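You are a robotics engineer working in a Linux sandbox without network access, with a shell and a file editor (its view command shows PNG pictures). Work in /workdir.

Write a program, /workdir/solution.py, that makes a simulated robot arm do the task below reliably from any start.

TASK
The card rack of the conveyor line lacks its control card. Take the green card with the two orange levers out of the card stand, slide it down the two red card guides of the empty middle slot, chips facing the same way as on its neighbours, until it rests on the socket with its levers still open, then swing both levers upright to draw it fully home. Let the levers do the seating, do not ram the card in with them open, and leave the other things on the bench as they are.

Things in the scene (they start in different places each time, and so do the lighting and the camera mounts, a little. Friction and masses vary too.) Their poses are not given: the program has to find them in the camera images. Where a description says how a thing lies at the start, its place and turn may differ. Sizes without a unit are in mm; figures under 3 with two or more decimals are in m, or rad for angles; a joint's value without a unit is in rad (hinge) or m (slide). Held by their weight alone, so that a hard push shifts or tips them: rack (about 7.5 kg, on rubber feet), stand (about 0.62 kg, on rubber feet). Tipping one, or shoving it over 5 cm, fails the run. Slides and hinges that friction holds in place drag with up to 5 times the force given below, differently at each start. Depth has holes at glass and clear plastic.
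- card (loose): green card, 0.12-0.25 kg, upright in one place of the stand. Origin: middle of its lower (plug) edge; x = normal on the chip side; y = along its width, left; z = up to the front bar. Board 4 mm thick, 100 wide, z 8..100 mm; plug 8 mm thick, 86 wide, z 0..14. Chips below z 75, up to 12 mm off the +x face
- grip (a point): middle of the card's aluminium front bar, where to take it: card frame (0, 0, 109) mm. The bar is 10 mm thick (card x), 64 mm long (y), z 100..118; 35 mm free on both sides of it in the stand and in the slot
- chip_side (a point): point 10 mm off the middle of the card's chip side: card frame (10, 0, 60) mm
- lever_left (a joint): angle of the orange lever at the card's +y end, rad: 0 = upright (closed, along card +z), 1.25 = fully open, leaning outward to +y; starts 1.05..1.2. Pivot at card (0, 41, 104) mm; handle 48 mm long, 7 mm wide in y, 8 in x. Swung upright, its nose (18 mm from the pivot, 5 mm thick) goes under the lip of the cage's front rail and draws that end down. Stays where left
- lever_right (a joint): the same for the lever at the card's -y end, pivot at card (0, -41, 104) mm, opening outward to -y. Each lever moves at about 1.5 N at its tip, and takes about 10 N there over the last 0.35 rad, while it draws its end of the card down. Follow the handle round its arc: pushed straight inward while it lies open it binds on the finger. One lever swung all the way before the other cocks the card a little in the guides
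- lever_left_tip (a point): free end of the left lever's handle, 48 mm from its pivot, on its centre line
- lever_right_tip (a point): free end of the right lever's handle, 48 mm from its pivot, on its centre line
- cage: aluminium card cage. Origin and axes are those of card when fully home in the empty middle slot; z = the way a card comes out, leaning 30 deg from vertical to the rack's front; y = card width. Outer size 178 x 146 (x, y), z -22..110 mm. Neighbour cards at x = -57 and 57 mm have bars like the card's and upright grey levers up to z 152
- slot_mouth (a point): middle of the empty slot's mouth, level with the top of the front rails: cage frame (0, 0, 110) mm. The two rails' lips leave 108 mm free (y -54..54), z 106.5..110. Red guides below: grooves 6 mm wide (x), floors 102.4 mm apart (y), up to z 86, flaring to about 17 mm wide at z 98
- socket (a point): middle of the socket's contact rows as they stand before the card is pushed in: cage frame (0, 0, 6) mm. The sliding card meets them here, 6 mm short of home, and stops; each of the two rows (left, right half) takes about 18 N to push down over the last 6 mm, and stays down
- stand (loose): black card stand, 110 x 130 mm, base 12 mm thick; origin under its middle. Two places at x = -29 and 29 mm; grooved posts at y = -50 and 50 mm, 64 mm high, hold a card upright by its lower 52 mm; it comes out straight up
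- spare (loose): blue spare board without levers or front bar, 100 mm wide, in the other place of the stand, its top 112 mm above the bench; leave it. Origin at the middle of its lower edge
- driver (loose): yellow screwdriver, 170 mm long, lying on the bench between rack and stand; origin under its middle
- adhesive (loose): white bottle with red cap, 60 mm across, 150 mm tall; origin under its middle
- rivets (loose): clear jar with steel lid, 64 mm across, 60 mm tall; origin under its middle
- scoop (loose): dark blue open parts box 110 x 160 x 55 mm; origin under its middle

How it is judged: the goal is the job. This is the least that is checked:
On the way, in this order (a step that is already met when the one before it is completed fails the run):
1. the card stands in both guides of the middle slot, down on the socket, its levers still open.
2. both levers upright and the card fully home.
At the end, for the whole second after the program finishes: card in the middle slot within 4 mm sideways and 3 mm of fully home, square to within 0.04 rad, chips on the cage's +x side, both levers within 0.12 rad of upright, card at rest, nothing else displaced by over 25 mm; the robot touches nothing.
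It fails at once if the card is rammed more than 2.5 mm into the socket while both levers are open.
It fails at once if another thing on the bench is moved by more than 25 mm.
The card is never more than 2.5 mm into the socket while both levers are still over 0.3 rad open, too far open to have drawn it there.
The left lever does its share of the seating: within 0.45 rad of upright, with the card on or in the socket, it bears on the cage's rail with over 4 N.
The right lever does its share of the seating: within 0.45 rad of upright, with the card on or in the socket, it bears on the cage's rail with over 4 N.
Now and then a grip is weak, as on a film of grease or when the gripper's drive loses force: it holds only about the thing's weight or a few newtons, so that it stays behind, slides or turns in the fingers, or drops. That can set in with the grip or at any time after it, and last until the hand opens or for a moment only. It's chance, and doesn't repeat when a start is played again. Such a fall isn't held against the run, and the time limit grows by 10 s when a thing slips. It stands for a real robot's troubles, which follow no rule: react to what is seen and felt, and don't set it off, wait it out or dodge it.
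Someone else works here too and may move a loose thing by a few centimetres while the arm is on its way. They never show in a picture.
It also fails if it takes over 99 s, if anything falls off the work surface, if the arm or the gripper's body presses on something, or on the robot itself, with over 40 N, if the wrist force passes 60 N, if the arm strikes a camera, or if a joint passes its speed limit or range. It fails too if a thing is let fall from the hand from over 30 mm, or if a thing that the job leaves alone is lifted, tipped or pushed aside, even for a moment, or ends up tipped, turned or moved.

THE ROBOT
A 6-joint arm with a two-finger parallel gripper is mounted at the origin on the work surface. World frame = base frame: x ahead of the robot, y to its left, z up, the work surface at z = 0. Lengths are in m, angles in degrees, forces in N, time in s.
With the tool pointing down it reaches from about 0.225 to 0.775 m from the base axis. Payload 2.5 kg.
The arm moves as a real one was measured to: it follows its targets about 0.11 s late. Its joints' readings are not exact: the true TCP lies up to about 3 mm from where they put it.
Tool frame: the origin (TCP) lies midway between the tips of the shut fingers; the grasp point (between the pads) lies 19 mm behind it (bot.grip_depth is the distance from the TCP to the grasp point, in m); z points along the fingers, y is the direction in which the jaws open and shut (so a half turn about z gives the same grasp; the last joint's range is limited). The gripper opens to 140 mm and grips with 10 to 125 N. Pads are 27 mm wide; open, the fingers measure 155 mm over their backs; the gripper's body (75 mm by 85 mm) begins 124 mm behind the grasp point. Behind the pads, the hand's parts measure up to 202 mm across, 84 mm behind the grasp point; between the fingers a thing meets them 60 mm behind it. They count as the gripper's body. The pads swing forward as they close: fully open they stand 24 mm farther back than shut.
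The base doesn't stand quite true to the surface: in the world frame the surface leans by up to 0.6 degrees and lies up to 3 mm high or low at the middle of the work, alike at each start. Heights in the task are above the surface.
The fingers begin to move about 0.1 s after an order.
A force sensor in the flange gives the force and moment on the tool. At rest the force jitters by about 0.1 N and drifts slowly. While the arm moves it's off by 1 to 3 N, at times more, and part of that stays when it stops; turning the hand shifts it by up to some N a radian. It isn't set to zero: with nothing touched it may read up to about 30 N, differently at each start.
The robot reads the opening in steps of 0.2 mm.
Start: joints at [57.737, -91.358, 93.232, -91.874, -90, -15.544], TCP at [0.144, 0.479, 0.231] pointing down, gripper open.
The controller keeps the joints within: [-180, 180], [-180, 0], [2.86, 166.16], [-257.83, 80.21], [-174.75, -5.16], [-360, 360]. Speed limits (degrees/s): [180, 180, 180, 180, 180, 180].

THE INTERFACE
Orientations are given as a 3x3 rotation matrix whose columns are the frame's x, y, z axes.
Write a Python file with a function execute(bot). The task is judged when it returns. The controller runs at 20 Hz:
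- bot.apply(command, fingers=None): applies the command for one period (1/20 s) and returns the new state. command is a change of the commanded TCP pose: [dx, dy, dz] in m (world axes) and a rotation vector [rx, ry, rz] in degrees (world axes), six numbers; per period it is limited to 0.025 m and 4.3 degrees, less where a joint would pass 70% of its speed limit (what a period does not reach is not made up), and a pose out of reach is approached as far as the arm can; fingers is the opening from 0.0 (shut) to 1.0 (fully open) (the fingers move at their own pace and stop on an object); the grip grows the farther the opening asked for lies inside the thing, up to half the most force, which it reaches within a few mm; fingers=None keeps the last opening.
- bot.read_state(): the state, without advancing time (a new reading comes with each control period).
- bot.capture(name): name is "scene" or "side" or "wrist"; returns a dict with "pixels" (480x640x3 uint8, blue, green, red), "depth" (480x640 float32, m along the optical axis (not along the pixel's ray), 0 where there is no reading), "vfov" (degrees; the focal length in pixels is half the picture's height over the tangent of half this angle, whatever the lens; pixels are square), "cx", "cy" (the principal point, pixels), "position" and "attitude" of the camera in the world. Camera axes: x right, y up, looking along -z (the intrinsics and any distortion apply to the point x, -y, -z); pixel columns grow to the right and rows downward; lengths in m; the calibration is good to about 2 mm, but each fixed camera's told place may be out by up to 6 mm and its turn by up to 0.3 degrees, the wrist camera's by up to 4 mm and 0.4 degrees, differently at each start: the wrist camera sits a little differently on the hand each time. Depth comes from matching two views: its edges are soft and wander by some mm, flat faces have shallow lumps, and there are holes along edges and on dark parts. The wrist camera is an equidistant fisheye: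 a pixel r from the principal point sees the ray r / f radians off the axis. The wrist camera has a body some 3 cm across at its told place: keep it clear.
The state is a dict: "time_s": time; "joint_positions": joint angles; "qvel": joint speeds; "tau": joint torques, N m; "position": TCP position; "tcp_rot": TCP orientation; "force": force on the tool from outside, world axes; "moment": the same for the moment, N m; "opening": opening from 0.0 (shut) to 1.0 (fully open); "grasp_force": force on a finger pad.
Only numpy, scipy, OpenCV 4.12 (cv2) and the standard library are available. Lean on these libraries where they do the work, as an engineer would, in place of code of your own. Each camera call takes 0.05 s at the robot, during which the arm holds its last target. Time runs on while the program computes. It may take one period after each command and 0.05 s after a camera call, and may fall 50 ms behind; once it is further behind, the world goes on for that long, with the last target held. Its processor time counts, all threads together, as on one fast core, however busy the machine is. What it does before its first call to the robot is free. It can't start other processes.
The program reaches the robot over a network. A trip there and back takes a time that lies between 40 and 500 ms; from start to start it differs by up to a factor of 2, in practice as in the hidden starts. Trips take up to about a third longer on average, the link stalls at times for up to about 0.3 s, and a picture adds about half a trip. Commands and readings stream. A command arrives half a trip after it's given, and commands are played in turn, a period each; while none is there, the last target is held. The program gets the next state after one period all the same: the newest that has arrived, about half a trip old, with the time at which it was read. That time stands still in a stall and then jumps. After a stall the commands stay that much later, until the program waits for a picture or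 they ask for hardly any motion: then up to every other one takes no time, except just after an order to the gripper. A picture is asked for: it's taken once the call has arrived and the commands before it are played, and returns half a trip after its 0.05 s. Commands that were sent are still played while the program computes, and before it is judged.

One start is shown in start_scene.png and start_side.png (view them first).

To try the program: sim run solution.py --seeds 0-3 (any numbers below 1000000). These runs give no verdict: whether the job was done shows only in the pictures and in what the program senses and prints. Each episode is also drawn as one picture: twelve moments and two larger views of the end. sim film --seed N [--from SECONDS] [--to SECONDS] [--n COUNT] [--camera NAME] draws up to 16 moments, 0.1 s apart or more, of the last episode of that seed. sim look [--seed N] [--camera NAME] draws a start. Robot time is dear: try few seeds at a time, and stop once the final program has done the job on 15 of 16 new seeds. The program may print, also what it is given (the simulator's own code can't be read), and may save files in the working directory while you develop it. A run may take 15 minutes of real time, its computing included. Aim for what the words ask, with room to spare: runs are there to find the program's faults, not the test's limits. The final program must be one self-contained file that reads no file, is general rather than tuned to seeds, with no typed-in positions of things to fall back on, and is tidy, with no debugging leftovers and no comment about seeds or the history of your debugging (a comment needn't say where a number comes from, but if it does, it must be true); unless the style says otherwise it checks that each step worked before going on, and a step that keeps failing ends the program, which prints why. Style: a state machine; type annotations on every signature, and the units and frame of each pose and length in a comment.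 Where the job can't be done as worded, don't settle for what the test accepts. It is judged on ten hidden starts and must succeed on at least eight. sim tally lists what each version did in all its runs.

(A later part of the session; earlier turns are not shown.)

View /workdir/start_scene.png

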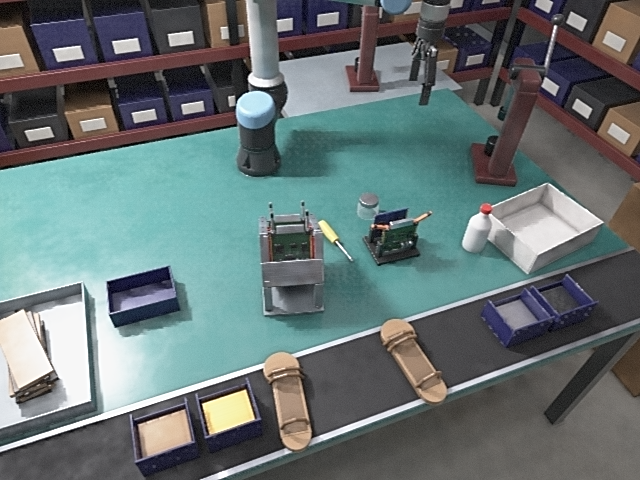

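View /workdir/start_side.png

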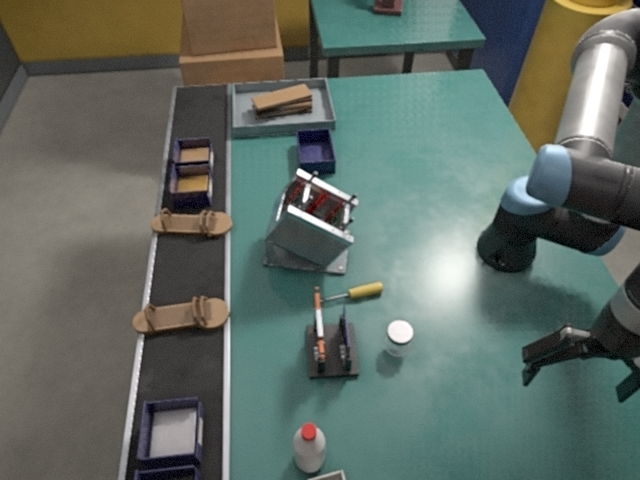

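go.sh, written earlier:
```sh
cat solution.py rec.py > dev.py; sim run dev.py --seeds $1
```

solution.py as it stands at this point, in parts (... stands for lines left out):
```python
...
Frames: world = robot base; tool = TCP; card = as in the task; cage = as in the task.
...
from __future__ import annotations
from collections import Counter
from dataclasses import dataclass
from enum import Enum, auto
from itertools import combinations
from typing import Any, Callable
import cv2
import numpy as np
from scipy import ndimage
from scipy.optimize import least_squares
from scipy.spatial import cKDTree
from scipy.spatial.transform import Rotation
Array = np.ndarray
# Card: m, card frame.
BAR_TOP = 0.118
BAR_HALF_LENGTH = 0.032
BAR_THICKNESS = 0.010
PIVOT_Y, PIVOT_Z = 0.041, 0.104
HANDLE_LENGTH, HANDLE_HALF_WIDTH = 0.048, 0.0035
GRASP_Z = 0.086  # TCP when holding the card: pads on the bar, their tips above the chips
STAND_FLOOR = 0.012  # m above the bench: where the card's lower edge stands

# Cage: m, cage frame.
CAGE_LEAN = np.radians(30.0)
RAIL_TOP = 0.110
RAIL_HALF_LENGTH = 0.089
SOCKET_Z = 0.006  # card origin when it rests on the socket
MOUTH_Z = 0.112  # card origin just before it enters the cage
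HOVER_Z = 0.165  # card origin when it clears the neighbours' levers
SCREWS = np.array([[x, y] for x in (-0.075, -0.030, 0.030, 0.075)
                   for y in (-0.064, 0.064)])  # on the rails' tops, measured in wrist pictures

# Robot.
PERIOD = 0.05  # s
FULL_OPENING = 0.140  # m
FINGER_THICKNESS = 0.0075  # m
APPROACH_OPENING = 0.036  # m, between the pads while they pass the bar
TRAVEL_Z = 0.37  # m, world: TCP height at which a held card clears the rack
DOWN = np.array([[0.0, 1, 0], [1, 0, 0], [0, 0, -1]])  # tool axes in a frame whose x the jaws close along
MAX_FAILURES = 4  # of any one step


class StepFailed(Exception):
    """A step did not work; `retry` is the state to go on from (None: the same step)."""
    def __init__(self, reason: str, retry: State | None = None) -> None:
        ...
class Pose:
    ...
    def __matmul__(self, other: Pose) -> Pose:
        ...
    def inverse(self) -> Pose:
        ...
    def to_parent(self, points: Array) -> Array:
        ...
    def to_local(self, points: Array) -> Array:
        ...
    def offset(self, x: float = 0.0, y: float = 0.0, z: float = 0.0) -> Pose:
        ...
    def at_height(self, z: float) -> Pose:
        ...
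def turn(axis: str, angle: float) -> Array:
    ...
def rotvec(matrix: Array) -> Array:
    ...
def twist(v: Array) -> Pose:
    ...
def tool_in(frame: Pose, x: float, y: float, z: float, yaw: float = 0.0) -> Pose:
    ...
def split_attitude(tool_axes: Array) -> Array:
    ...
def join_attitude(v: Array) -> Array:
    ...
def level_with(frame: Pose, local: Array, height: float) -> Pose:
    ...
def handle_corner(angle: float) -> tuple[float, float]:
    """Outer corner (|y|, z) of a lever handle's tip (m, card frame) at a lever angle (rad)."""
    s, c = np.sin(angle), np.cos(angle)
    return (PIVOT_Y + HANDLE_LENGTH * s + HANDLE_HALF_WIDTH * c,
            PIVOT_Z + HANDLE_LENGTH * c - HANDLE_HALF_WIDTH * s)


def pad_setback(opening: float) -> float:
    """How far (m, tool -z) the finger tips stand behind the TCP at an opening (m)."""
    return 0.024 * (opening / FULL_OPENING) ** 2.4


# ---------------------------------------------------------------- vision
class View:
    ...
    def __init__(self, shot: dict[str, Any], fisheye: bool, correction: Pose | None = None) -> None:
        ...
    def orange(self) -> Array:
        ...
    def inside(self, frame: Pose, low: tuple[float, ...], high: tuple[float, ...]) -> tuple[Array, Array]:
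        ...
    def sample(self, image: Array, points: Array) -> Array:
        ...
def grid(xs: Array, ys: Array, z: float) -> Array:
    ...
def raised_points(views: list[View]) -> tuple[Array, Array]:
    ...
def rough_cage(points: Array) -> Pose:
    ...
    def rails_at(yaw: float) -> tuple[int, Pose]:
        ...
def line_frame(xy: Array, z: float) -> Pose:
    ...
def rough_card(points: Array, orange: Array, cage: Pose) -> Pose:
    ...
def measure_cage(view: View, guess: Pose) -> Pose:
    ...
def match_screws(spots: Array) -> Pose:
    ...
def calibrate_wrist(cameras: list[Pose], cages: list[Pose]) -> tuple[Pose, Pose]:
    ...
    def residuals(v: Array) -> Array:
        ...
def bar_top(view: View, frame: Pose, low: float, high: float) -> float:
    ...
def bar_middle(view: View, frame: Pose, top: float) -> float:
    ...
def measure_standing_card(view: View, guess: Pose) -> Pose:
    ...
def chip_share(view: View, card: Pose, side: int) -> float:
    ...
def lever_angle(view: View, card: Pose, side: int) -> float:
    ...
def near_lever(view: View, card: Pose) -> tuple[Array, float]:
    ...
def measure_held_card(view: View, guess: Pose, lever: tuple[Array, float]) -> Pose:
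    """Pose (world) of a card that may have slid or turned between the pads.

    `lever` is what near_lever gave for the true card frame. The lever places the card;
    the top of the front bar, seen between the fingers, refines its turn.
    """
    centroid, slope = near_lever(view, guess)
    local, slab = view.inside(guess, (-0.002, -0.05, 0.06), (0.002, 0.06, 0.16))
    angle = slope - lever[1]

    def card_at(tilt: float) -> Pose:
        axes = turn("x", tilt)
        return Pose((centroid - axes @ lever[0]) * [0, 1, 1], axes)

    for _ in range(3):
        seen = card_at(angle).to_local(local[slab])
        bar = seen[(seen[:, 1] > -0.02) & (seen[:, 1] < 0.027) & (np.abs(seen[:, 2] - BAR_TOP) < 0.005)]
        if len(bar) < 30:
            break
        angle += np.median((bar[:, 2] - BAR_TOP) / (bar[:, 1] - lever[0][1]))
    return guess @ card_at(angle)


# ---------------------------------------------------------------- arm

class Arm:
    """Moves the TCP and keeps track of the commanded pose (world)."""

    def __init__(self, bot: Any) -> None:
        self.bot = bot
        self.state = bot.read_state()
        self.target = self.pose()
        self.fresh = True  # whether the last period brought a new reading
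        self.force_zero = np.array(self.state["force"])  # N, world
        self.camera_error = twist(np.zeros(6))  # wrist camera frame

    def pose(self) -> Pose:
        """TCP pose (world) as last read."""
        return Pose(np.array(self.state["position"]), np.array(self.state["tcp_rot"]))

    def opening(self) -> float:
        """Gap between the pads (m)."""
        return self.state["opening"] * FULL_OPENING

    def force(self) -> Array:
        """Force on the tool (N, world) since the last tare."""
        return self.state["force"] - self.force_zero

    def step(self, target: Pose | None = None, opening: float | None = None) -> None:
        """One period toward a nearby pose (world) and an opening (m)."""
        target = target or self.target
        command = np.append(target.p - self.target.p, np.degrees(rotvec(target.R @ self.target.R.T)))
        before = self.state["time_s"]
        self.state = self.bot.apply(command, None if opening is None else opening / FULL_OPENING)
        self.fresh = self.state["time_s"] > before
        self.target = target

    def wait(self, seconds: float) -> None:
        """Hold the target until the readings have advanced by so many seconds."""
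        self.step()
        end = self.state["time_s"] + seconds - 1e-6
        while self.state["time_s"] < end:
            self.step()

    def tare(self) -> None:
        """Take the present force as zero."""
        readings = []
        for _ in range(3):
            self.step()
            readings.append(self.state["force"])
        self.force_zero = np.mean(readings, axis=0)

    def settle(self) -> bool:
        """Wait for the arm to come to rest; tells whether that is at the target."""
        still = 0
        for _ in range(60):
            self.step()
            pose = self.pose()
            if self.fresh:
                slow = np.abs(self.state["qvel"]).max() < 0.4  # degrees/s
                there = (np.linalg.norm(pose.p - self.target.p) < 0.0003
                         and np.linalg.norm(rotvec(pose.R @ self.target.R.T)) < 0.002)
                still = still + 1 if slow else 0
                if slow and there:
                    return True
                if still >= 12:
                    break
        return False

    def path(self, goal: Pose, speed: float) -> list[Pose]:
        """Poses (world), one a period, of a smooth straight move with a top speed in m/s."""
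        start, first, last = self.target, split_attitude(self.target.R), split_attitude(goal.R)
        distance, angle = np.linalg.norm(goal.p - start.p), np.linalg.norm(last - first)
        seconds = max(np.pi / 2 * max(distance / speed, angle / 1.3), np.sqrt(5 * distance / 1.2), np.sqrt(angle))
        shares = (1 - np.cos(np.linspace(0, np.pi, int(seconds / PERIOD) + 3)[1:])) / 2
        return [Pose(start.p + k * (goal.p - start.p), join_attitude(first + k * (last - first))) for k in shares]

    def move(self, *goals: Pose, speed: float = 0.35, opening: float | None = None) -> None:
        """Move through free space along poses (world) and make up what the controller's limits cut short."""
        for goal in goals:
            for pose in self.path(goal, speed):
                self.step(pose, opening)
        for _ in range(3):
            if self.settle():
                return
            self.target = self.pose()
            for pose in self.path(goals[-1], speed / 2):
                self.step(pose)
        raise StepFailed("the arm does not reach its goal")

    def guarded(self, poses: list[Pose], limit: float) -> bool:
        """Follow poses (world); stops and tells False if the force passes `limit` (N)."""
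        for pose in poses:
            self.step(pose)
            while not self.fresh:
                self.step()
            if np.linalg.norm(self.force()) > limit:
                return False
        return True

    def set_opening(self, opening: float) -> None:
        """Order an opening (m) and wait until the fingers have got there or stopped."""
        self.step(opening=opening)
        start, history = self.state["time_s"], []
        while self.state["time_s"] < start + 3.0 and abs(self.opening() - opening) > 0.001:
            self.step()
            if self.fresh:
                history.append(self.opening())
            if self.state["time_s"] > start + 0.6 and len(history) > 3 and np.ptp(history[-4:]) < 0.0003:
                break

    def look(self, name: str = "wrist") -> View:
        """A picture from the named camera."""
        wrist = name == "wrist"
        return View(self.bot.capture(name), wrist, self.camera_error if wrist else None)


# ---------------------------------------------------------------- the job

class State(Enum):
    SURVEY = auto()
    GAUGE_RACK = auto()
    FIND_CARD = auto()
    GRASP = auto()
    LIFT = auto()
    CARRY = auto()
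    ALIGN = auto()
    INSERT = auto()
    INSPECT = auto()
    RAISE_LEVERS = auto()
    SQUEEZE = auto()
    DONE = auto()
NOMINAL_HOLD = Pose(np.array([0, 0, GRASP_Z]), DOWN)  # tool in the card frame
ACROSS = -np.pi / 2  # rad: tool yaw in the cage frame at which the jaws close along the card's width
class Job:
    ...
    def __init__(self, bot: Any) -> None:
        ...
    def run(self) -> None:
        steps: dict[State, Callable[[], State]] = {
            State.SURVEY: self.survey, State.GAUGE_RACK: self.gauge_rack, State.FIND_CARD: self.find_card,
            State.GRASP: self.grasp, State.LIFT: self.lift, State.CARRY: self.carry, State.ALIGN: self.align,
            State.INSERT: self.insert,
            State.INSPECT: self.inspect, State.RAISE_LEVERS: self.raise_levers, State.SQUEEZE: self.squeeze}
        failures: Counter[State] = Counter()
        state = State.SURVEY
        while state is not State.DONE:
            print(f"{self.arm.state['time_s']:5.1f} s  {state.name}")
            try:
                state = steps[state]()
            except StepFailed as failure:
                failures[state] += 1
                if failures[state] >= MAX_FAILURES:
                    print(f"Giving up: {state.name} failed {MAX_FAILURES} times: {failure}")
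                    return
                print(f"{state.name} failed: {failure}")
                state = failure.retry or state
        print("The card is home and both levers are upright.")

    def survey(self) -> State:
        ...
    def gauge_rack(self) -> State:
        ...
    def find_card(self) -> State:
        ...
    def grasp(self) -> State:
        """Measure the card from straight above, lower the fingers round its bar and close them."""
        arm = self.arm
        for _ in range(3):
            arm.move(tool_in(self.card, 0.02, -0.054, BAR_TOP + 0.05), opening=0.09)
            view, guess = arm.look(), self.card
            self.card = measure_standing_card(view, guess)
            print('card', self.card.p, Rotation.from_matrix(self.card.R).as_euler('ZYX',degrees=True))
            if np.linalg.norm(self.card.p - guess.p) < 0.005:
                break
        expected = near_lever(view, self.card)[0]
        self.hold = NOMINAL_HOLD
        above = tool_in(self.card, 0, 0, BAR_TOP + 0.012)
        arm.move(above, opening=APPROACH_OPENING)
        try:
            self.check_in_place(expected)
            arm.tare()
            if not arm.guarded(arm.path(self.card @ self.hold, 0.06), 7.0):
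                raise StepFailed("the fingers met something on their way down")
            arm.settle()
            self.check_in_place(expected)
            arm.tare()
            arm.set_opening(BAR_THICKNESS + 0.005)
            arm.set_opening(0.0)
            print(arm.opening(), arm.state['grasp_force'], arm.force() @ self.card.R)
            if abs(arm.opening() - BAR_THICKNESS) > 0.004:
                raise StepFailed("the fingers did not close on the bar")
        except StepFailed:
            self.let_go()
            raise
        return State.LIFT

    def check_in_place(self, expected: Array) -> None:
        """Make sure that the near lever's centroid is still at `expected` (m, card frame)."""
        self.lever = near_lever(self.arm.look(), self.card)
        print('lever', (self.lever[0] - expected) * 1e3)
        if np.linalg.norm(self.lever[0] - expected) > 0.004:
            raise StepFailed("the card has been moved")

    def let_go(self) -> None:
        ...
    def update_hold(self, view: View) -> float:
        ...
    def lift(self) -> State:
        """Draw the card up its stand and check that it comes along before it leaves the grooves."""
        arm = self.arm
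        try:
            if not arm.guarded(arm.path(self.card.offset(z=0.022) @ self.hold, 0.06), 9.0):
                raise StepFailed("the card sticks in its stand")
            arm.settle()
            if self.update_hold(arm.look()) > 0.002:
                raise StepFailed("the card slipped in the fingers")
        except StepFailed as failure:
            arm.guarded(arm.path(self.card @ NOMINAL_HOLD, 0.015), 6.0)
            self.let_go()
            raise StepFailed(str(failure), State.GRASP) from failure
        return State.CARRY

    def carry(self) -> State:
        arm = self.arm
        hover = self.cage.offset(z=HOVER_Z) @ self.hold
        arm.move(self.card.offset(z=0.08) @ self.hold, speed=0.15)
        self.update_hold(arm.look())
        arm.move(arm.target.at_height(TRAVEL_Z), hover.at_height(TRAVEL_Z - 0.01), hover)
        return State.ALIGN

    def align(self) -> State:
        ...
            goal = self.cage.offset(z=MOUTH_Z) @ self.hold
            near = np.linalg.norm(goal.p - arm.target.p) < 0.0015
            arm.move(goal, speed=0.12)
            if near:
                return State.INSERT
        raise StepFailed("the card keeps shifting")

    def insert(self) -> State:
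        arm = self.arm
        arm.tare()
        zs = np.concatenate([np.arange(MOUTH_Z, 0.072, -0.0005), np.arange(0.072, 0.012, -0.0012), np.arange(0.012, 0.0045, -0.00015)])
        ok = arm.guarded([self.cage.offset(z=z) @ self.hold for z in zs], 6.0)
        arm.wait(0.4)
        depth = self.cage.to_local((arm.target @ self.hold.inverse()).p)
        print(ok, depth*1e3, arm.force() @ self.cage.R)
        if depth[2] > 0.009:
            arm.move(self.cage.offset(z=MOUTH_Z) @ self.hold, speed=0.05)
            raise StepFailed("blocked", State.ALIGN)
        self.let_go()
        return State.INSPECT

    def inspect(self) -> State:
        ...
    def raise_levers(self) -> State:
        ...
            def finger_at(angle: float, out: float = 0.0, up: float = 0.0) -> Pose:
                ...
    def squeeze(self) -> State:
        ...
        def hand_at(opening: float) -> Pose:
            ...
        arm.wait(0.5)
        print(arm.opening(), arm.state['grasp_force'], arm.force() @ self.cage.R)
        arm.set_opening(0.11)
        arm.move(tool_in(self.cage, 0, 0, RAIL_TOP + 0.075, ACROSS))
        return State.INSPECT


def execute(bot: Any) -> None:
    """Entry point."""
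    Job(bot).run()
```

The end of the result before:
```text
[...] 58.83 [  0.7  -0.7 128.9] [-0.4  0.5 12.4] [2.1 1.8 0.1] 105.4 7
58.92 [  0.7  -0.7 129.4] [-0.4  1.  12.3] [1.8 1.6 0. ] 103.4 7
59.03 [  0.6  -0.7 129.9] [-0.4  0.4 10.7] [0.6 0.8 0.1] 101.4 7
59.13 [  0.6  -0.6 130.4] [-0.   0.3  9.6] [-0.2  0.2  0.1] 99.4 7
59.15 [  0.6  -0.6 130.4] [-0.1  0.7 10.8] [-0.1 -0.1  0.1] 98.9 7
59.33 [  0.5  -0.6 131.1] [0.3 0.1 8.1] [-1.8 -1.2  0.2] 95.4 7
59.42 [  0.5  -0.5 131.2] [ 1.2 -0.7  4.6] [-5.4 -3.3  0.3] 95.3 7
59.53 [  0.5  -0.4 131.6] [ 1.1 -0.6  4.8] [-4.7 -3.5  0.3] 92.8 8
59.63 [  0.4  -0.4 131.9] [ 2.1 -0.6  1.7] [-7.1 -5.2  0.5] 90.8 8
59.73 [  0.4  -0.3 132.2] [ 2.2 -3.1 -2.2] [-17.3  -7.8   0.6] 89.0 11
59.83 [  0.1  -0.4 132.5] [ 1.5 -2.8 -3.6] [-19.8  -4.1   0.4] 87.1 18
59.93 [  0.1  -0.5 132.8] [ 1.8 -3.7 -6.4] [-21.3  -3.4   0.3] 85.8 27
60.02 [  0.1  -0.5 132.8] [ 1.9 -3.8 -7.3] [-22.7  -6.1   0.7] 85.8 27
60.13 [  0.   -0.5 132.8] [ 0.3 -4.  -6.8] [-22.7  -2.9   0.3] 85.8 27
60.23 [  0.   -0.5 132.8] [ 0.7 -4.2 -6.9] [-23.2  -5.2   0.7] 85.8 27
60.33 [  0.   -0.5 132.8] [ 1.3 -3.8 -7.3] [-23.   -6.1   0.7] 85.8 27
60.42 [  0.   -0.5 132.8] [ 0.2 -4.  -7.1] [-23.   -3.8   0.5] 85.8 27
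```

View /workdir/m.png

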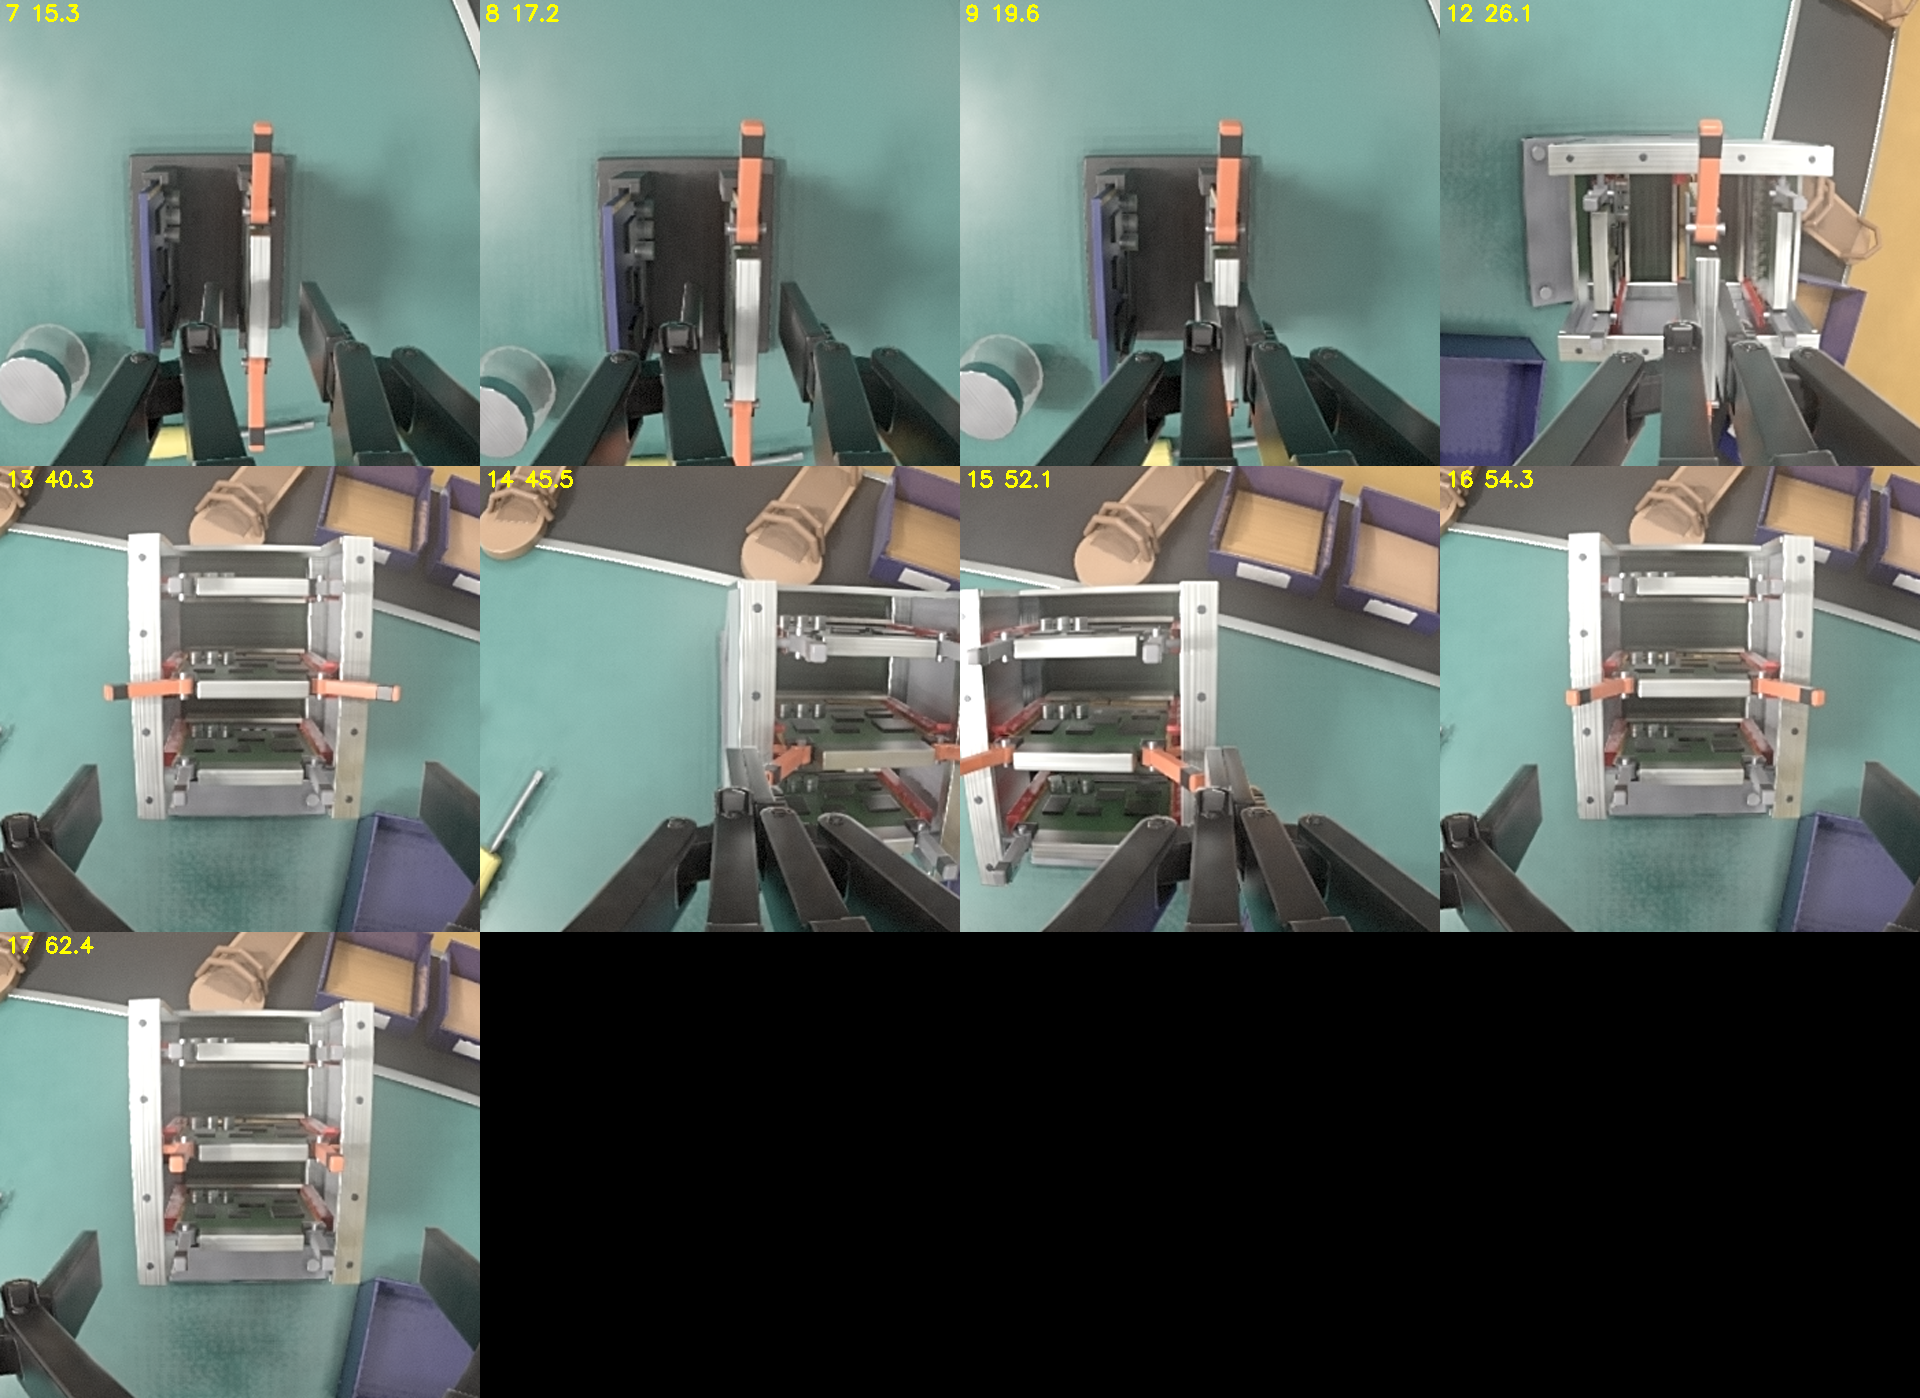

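```bash
cd /workdir; cat > p2.py <<'E'
s=open('solution.py').read()
def rep(a,b):
    global s
    assert s.count(a)==1,a
    s=s.replace(a,b)
rep('''    centroid, slope = near_lever(view, guess)
    local, slab''','''    centroid, slope = near_lever(view, guess)
    if np.linalg.norm((centroid - lever[0])[1:]) < 0.0008 and abs(slope - lever[1]) < 0.04:
        return guess
    local, slab''')
rep('''        if np.linalg.norm(self.lever[0] - expected) > 0.004:''','''        if np.linalg.norm(self.lever[0] - expected) > 0.005:''')
rep('''            arm.settle()
            self.check_in_place(expected)''','''            arm.settle()
            self.check_in_place(self.lever[0])''')
rep('''        arm.move(self.card.offset(z=0.08) @ self.hold, speed=0.15)
        self.update_hold(arm.look())
        arm.move(arm.target.at_height(TRAVEL_Z), hover.at_height(TRAVEL_Z - 0.01), hover)
''','''        clear = self.card.offset(z=TRAVEL_Z - arm.target.p[2] + LIFT_CHECK) @ self.hold
        arm.move(clear, hover.at_height(max(TRAVEL_Z - 0.01, hover.p[2])), hover)
''')
rep("self.card.offset(z=0.022)","self.card.offset(z=LIFT_CHECK)")
rep("STAND_FLOOR = ","LIFT_CHECK = 0.022  # a lift that leaves the card well inside the stand's grooves\nSTAND_FLOOR = ")
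a=s.index("    def insert(self)"); b=s.index("def execute(")
s=s[:a]+'''    def holding(self) -> bool:
        """Whether there is still something between the pads."""
        return self.arm.opening() > BAR_THICKNESS / 2

    def held_height(self) -> float:
        """Height (m, cage frame) of the held card's origin."""
        return float(self.cage.to_local((self.arm.pose() @ self.hold.inverse()).p)[2])

    def insert(self) -> State:
        """Slide the card down the guides until the socket is felt, giving way to sideways forces."""
        arm = self.arm
        aside = np.zeros(2)  # m, cage x and y
        arm.tare()
        for _ in range(8):
            z = self.held_height()
            stop = next((level for level in INSERT_STOPS if level < z - 0.002), INSERT_STOPS[-1])
            free = arm.guarded([self.cage.offset(*aside, h) @ self.hold for h in descent(z, stop)], 6.0)
            if free:
                arm.settle()
            else:
                arm.wait(0.2)
            force = arm.force() @ self.cage.R
            print('insert', free, self.held_height() * 1e3, force)
            if not self.holding():
                break
            if not free:
                arm.move(arm.pose().offset(z=-0.0005))
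            self.update_hold(arm.look())
            z = self.held_height()
            if z < SOCKET_Z + 0.0015 and (not free or stop == INSERT_STOPS[-1]):
                break
            if not free:
                aside = np.clip(aside + np.clip(force[:2] / 8000, -0.001, 0.001), -0.004, 0.004)
                arm.move(self.cage.offset(*aside, z + 0.002) @ self.hold, speed=0.02)
            arm.tare()
        else:
            arm.move(self.cage.offset(z=MOUTH_Z) @ self.hold, speed=0.05)
            raise StepFailed("the card does not slide down the guides", State.ALIGN)
        self.let_go()
        return State.INSPECT

    def inspect(self) -> State:
        """Measure the card's depth and its levers in the slot, and choose what is left to do."""
        arm = self.arm
        arm.move(tool_in(self.cage, -0.03, 0, RAIL_TOP + 0.075, ACROSS), opening=FULL_OPENING)
        view = arm.look()
        self.cage = measure_cage(view, self.cage)
        top = bar_top(view, self.cage, RAIL_TOP, RAIL_TOP + 0.09)
        height = top - BAR_TOP
        self.card = self.cage.offset(0, bar_middle(view, self.cage, top), height)
        self.angles = {side: lever_angle(view, self.card, side) for side in (1, -1)}
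        print(f"card {height * 1000:.1f} mm from home, levers at {self.angles[1]:.2f} and {self.angles[-1]:.2f} rad")
        widest = max(self.angles.values())
        if height > SOCKET_Z + 0.002:
            return State.PRESS
        if widest > CATCH_ANGLE:
            return State.RAISE_LEVERS
        if widest > 0.07 or height > 0.002:
            return State.SQUEEZE
        return State.DONE

    def press(self) -> State:
        """Nudge a card that hangs in the guides down on to the socket with the shut fingers."""
        arm = self.arm
        z = self.cage.to_local(self.card.p)[2] + 0.006
        arm.set_opening(0.0)
        arm.move(tool_in(self.cage, 0, 0, BAR_TOP + z, ACROSS))
        arm.tare()
        heights = np.arange(z, 0.0, -0.0003)
        arm.guarded([tool_in(self.cage, 0, 0, BAR_TOP + h, ACROSS) for h in heights], 7.0)
        arm.move(tool_in(self.cage, 0, 0, RAIL_TOP + 0.075, ACROSS))
        return State.INSPECT

    def finger_on_lever(self, side: int, angle: float, out: float = 0.0, up: float = 0.0) -> Pose:
        """Tool pose (world) that lays the back of the shut fingers on a lever's tip, plus offsets (m)."""
        y, z = handle_corner(angle)
        return tool_in(self.card, 0, side * (y + FINGER_THICKNESS + out), z - 0.010 + up, ACROSS)

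    def raise_levers(self) -> State:
        """Bring each lever round its arc to where it starts to bite, so that the open jaws fit over both."""
        arm = self.arm
        play = 0.003  # m: the card gives way sideways by about this much before a lever turns
        for side in (1, -1):
            if self.angles[side] <= CATCH_ANGLE:
                continue
            start = min(self.angles[side] + 0.15, 1.25)
            arm.step(opening=0.0)
            arm.move(self.finger_on_lever(side, start, 0.004).offset(z=0.0) if False else
                     self.over(self.finger_on_lever(side, start, 0.004)), self.finger_on_lever(side, start, 0.004))
            arm.tare()
            arc = [self.finger_on_lever(side, angle, -play * min(1.0, (start - angle) / 0.12))
                   for angle in np.arange(start, 0.39, -0.022)]
            ok = arm.guarded(arm.path(arc[0], 0.03) + arc, 22.0)
            arm.wait(0.25)
            print(ok, arm.force() @ self.cage.R)
            away = arm.target.offset(y=-side * 0.01)
            for pose in arm.path(away, 0.1):
                arm.step(pose)
            for pose in arm.path(self.over(away), 0.2):
                arm.step(pose)
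        return State.INSPECT

    def over(self, tool: Pose) -> Pose:
        """The tool pose (world) drawn out along the cage's z until the fingers clear the levers."""
        return tool.offset(z=self.cage.to_local(tool.p)[2] - 0.172)

    def squeeze(self) -> State:
        """Close the jaws over both levers at once; the hand rises so that the pads stay level with their tips."""
        arm = self.arm
        arm.set_opening(FULL_OPENING)
        middle = self.cage.to_local(self.card.p)[1] / 2

        def hand_at(opening: float, up: float = 0.0) -> Pose:
            angle = np.arcsin(max(opening / 2 - PIVOT_Y - HANDLE_HALF_WIDTH, 0) / HANDLE_LENGTH)
            tips = min(handle_corner(angle)[1] + SOCKET_Z, PIVOT_Z + HANDLE_LENGTH + 0.001)
            return tool_in(self.cage, 0, middle, tips - 0.011 - pad_setback(opening) + up, ACROSS)

        arm.move(hand_at(FULL_OPENING, 0.022))
        arm.tare()
        if not arm.guarded(arm.path(hand_at(FULL_OPENING), 0.03), 6.0):
            arm.move(hand_at(FULL_OPENING, 0.06))
            self.angles = {side: max(angle, CATCH_ANGLE + 0.01) for side, angle in self.angles.items()}
            raise StepFailed("the jaws do not fit over the levers", State.RAISE_LEVERS)
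        up = 0.0  # m: yields to the pads' drag, so that the levers, not the arm, drive the card
        for opening in np.append(np.arange(FULL_OPENING, SQUEEZED_OPENING, -0.001), [SQUEEZED_OPENING] * 8):
            up = np.clip(up + 8e-6 * (arm.force() @ self.cage.R[:, 2]), -0.003, 0.004)
            arm.step(hand_at(opening, up), opening)
        print(arm.opening(), arm.state['grasp_force'], arm.force() @ self.cage.R, up)
        arm.set_opening(0.115)
        arm.move(self.over(arm.target))
        return State.INSPECT


'''+s[b:]
rep('''self.finger_on_lever(side, start, 0.004).offset(z=0.0) if False else
                     self.over(''','self.over(')
rep("    INSPECT = auto()\n","    INSPECT = auto()\n    PRESS = auto()\n")
rep("State.INSPECT: self.inspect, ","State.INSPECT: self.inspect, State.PRESS: self.press,\n            ")
rep("SCREWS = np","INSERT_STOPS = (0.044, 0.011, 0.0048)  # card origin: where the way down pauses for a look\nSCREWS = np")
rep("LIFT_CHECK = ","CATCH_ANGLE = 0.50  # rad: the open jaws fit over levers that are no wider open than this\nLIFT_CHECK = ")
rep("TRAVEL_Z = ","SQUEEZED_OPENING = 0.085  # m, a little less than the width over the upright levers\nTRAVEL_Z = ")
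rep('''def pad_setback(''','''def descent(start: float, stop: float) -> list[float]:
    """Heights of the card's origin (m, cage frame), one a period, slow wherever it may meet something."""
    heights = [start]
    while heights[-1] > stop:
        z = heights[-1]
        speed = 0.011 if z > 0.076 else 0.03 if z > 0.046 else 0.011 if z > 0.009 else 0.003  # m/s
        heights.append(z - speed * PERIOD)
    return heights[1:]


def pad_setback(''')
open('solution.py','w').write(s)
E
python3 p2.py; sh go.sh 2-5
```

```text
seed 2: ran (69.71 s, 0.06 s of it while the program computed)
  peaks (forces smoothed over 0.04 s; joint_speed as a share of its limit): {'wrist_N': 12.33, 'joint_speed': 0.55}
  printed:
      0.0 s  SURVEY
      0.0 s  GAUGE_RACK
    cal [0.273 3.853 0.977] [0.059 0.098 0.048] [0.604 0.21  0.076] [-13.644 -30.721  -0.493]
      6.9 s  FIND_CARD
    shares {-1: 0.0, 1: 0.13654096228868662}
     11.8 s  GRASP
    card [ 0.665 -0.16   0.012] [-1.992 -0.886 -0.414]
    lever [0.303 2.327 1.688]
    lever [-0.144  0.605  0.921]
    0.007968 62.72289991378784 [-0.155 -0.161  1.814]
     18.0 s  LIFT
    hold [ 0.  0. 86.] [0. 0. 0.] 0.007968 62.29663968086243
     19.0 s  CARRY
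     24.4 s  ALIGN
    hold [ 0. -0. 86.] [-0. -0. -0.] 0.007968 62.30615258216858
    cage moved [  0.195   0.036 110.167] [ 0.041 -0.114  0.024]
    hold [ 0. -0. 86.] [-0.  0. -0.] 0.007968 62.32041835784912
    cage moved [ -0.076  -0.029 109.954] [-0.035  0.1   -0.023]
     26.3 s  INSERT
    insert True 43.59448084651439 [-0.111  0.912  0.633]
    hold [ 0. -0. 86.] [-0.  0. -0.] 0.007968 62.338993549346924
    insert True 10.596814805966778 [ 0.539 -0.704 -0.43 ]
    hold [ 0.     0.427 85.663] [ 0.958  0.    -0.   ] 0.007968 62.33411192893982
    insert False 5.972044757962225 [-1.992  1.294 12.422]
    hold [ 0.     0.009 85.471] [ 0.459 -0.    -0.   ] 0.007968 62.714481353759766
     40.6 s  INSPECT
    card 5.7 mm from home, levers at 1.07 and 1.04 rad
     43.0 s  RAISE_LEVERS
    True [-0.313 10.32   2.574]
    True [ 0.557 -8.832 -1.645]
     53.9 s  INSPECT
    card 5.8 mm from home, levers at 0.50 and 0.39 rad
     54.9 s  RAISE_LEVERS
    True [ 0.458 11.118  1.625]
     59.0 s  INSPECT
    card 5.8 mm from home, levers at 0.46 and 0.39 rad
     60.0 s  SQUEEZE
    0.085822 28.32149773836136 [ 1.492  2.174 -9.204] -0.00039950174560281687
     67.2 s  INSPECT
    card 0.4 mm from home, levers at -0.02 and -0.00 rad
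    The card is home and both levers are upright.
    key 1.2589
seed 3: ran (60.98 s, 0.14 s of it while the program computed)
  peaks (forces smoothed over 0.04 s; joint_speed as a share of its limit): {'wrist_N': 16.51, 'joint_speed': 0.63}; upsets: ['rack was moved 25 mm at 4.6 s']
  printed:
      0.0 s  SURVEY
      0.0 s  GAUGE_RACK
    cal [0.913 0.682 0.174] [ 0.069 -0.065 -0.003] [ 0.499 -0.133  0.079] [  3.54  -30.231  -0.776]
      7.6 s  FIND_CARD
    shares {-1: 0.0, 1: 0.1945945945945946}
     11.7 s  GRASP
    card [0.495 0.158 0.012] [-31.803  -0.598  -0.205]
    lever [0.401 1.404 0.93 ]
    lever [0.08  1.27  0.706]
    0.0076359999999999996 63.63285541534424 [1.084 0.468 1.877]
     17.5 s  LIFT
    hold [ 0.    -0.637 86.168] [-0.597 -0.    -0.   ] 0.0076359999999999996 63.195576667785645
     18.4 s  CARRY
     22.3 s  ALIGN
    hold [ 0.    -0.705 86.246] [-0.719 -0.    -0.   ] 0.0076359999999999996 63.2133686542511
    cage moved [ -0.12    0.144 110.194] [-0.023  0.012 -0.024]
    hold [ 0.    -0.947 86.204] [-0.946 -0.    -0.   ] 0.0076359999999999996 63.21840047836304
    cage moved [  0.341  -0.086 110.005] [-0.069  0.073  0.021]
     24.3 s  INSERT
    insert True 43.64843140808745 [0.54  2.065 0.717]
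    hold [ 0.     0.048 86.013] [-0.26  0.   -0.  ] 0.0076359999999999996 63.30874443054199
    insert True 10.76439311064711 [ 0.114 -2.031 -0.569]
    hold [ 0.     0.516 85.899] [ 0.575  0.    -0.   ] 0.0076359999999999996 63.229862451553345
    insert False 5.587552568994241 [-2.941  3.655 17.709]
    hold [ 0.     0.516 85.899] [ 0.575  0.    -0.   ] 0.0076359999999999996 63.20565462112427
     37.3 s  INSPECT
    card 5.7 mm from home, levers at 1.08 and 1.09 rad
     39.6 s  RAISE_LEVERS
    True [-0.78   3.871  1.825]
    True [ 1.241 -8.755 -9.308]
     50.4 s  INSPECT
    card 5.7 mm from home, levers at 0.40 and 0.42 rad
     51.4 s  SQUEEZE
    0.085822 25.886181592941284 [ 1.567 -2.137 -5.119] -0.0007372813231582737
     58.5 s  INSPECT
    card 0.3 mm from home, levers at -0.01 and -0.01 rad
    The card is home and both levers are upright.
    key 1.2759
seed 4: ran (68.95 s, 0.17 s of it while the program computed)
  peaks (forces smoothed over 0.04 s; joint_speed as a share of its limit): {'wrist_N': 17.26, 'joint_speed': 0.45}
  printed:
      0.0 s  SURVEY
      0.0 s  GAUGE_RACK
    cal [0.924 0.119 0.033] [ 0.041 -0.05  -0.004] [ 0.54  -0.121  0.076] [  3.957 -30.284  -0.935]
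      7.8 s  FIND_CARD
    shares {-1: 0.0, 1: 0.13741496598639455}
     12.4 s  GRASP
    card [0.58  0.282 0.007] [14.96  -0.436 -0.665]
    lever [0.37  1.318 1.418]
    lever [-0.038  1.135  0.118]
    0.007968 62.40432143211365 [ 0.264 -0.058  1.857]
     18.4 s  LIFT
    hold [ 0.  0. 86.] [0. 0. 0.] 0.007968 61.909003257751465
     19.4 s  CARRY
     23.8 s  ALIGN
    hold [ 0.    -0.405 86.255] [-1.031 -0.     0.   ] 0.007968 61.916953325271606
    cage moved [  0.09    0.073 110.243] [-0.026 -0.035  0.017]
    hold [-0.    -0.154 85.936] [-0.439 -0.    -0.   ] 0.007968 61.93200945854187
    cage moved [  0.305  -0.162 109.882] [0.054 0.022 0.017]
     26.8 s  INSERT
    insert True 43.59694256928799 [-0.082 -1.119 -0.92 ]
    hold [-0.    -0.222 86.266] [-0.822 -0.     0.   ] 0.007968 61.932703256607056
    insert True 10.760119325298046 [-0.396  0.658  0.002]
    hold [-0.     1.44  85.734] [ 1.605 -0.     0.   ] 0.007968 61.94955110549927
    insert False 8.578357608039186 [ 0.508 -6.055  0.277]
    hold [-0.     1.559 85.891] [ 1.577 -0.     0.   ] 0.007968 61.92465662956238
    insert False 5.779617057735669 [-1.357  3.898 18.868]
    hold [-0.     1.927 85.711] [ 2.211 -0.    -0.   ] 0.007968 61.97091579437256
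     44.7 s  INSPECT
    card 5.6 mm from home, levers at 1.09 and 1.11 rad
     47.1 s  RAISE_LEVERS
    True [ 0.127 12.041  9.088]
    True [  0.483 -11.5    -4.744]
     58.3 s  INSPECT
    card 5.7 mm from home, levers at 0.47 and 0.43 rad
     59.4 s  SQUEEZE
    0.085822 29.923585653305054 [ 1.795 -3.877 -8.248] -0.0008379777390542712
     66.4 s  INSPECT
    card 0.2 mm from home, levers at -0.00 and -0.01 rad
    The card is home and both levers are upright.
    key 1.2995
seed 5: ran (66.45 s, 0.15 s of it while the program computed)
  peaks (forces smoothed over 0.04 s; joint_speed as a share of its limit): {'wrist_N': 19.15, 'joint_speed': 0.43}
  printed:
      0.0 s  SURVEY
      0.0 s  GAUGE_RACK
    cal [-0.011 -1.003 -0.26 ] [-0.062  0.042  0.006] [ 0.524 -0.059  0.075] [ -6.967 -30.403  -0.617]
      7.5 s  FIND_CARD
    FIND_CARD failed: only one of the card's levers is in sight
     11.8 s  FIND_CARD
    shares {-1: 0.0, 1: 0.12141882673942701}
     15.4 s  GRASP
    card [0.611 0.289 0.007] [ 6.478 -0.677 -0.561]
    lever [0.129 1.911 2.2  ]
    lever [0.037 0.598 0.593]
    0.007968 62.312092781066895 [ 0.117 -0.155  1.865]
     21.1 s  LIFT
    hold [ 0. -0. 86.] [0. 0. 0.] 0.007968 61.92508935928345
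     22.1 s  CARRY
     26.3 s  ALIGN
    hold [ 0. -0. 86.] [-0.  0. -0.] 0.007968 61.927714347839355
    cage moved [ -0.168  -0.116 109.938] [-0.048 -0.112  0.051]
    hold [-0. -0. 86.] [-0.  0. -0.] 0.007968 61.93340063095093
    cage moved [  0.241   0.259 110.213] [-0.006  0.017 -0.043]
     28.3 s  INSERT
    insert True 43.82376731844656 [1.213 0.041 0.209]
    hold [-0.     0.894 85.302] [ 0.769 -0.    -0.   ] 0.007968 61.96817994117737
    insert True 10.971160620000337 [-1.205 -1.563  0.729]
    hold [-0.     1.549 85.209] [ 1.458  0.    -0.   ] 0.007968 61.98749899864197
    insert False 6.444599056539528 [-2.455 -0.365 15.405]
    hold [-0.     1.503 85.151] [ 1.715 -0.    -0.   ] 0.007968 62.072768211364746
     42.4 s  INSPECT
    card 5.9 mm from home, levers at 1.06 and 1.08 rad
     44.8 s  RAISE_LEVERS
    True [-0.44  10.618  3.976]
    True [ 1.139 -8.784 -3.91 ]
     55.7 s  INSPECT
    card 5.8 mm from home, levers at 0.48 and 0.43 rad
     56.8 s  SQUEEZE
    0.085822 29.70355600118637 [  4.514   0.757 -11.669] -0.00037016733767867107
     64.0 s  INSPECT
    card 0.3 mm from home, levers at -0.01 and -0.02 rad
    The card is home and both levers are upright.
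    key 1.2986
seed 2 drawn, picture: /workdir/pics/film_11_2.png
seed 3 drawn, picture: /workdir/pics/film_11_3.png
seed 4 drawn, picture: /workdir/pics/film_11_4.png
seed 5 drawn, picture: /workdir/pics/film_11_5.png
4 run
```

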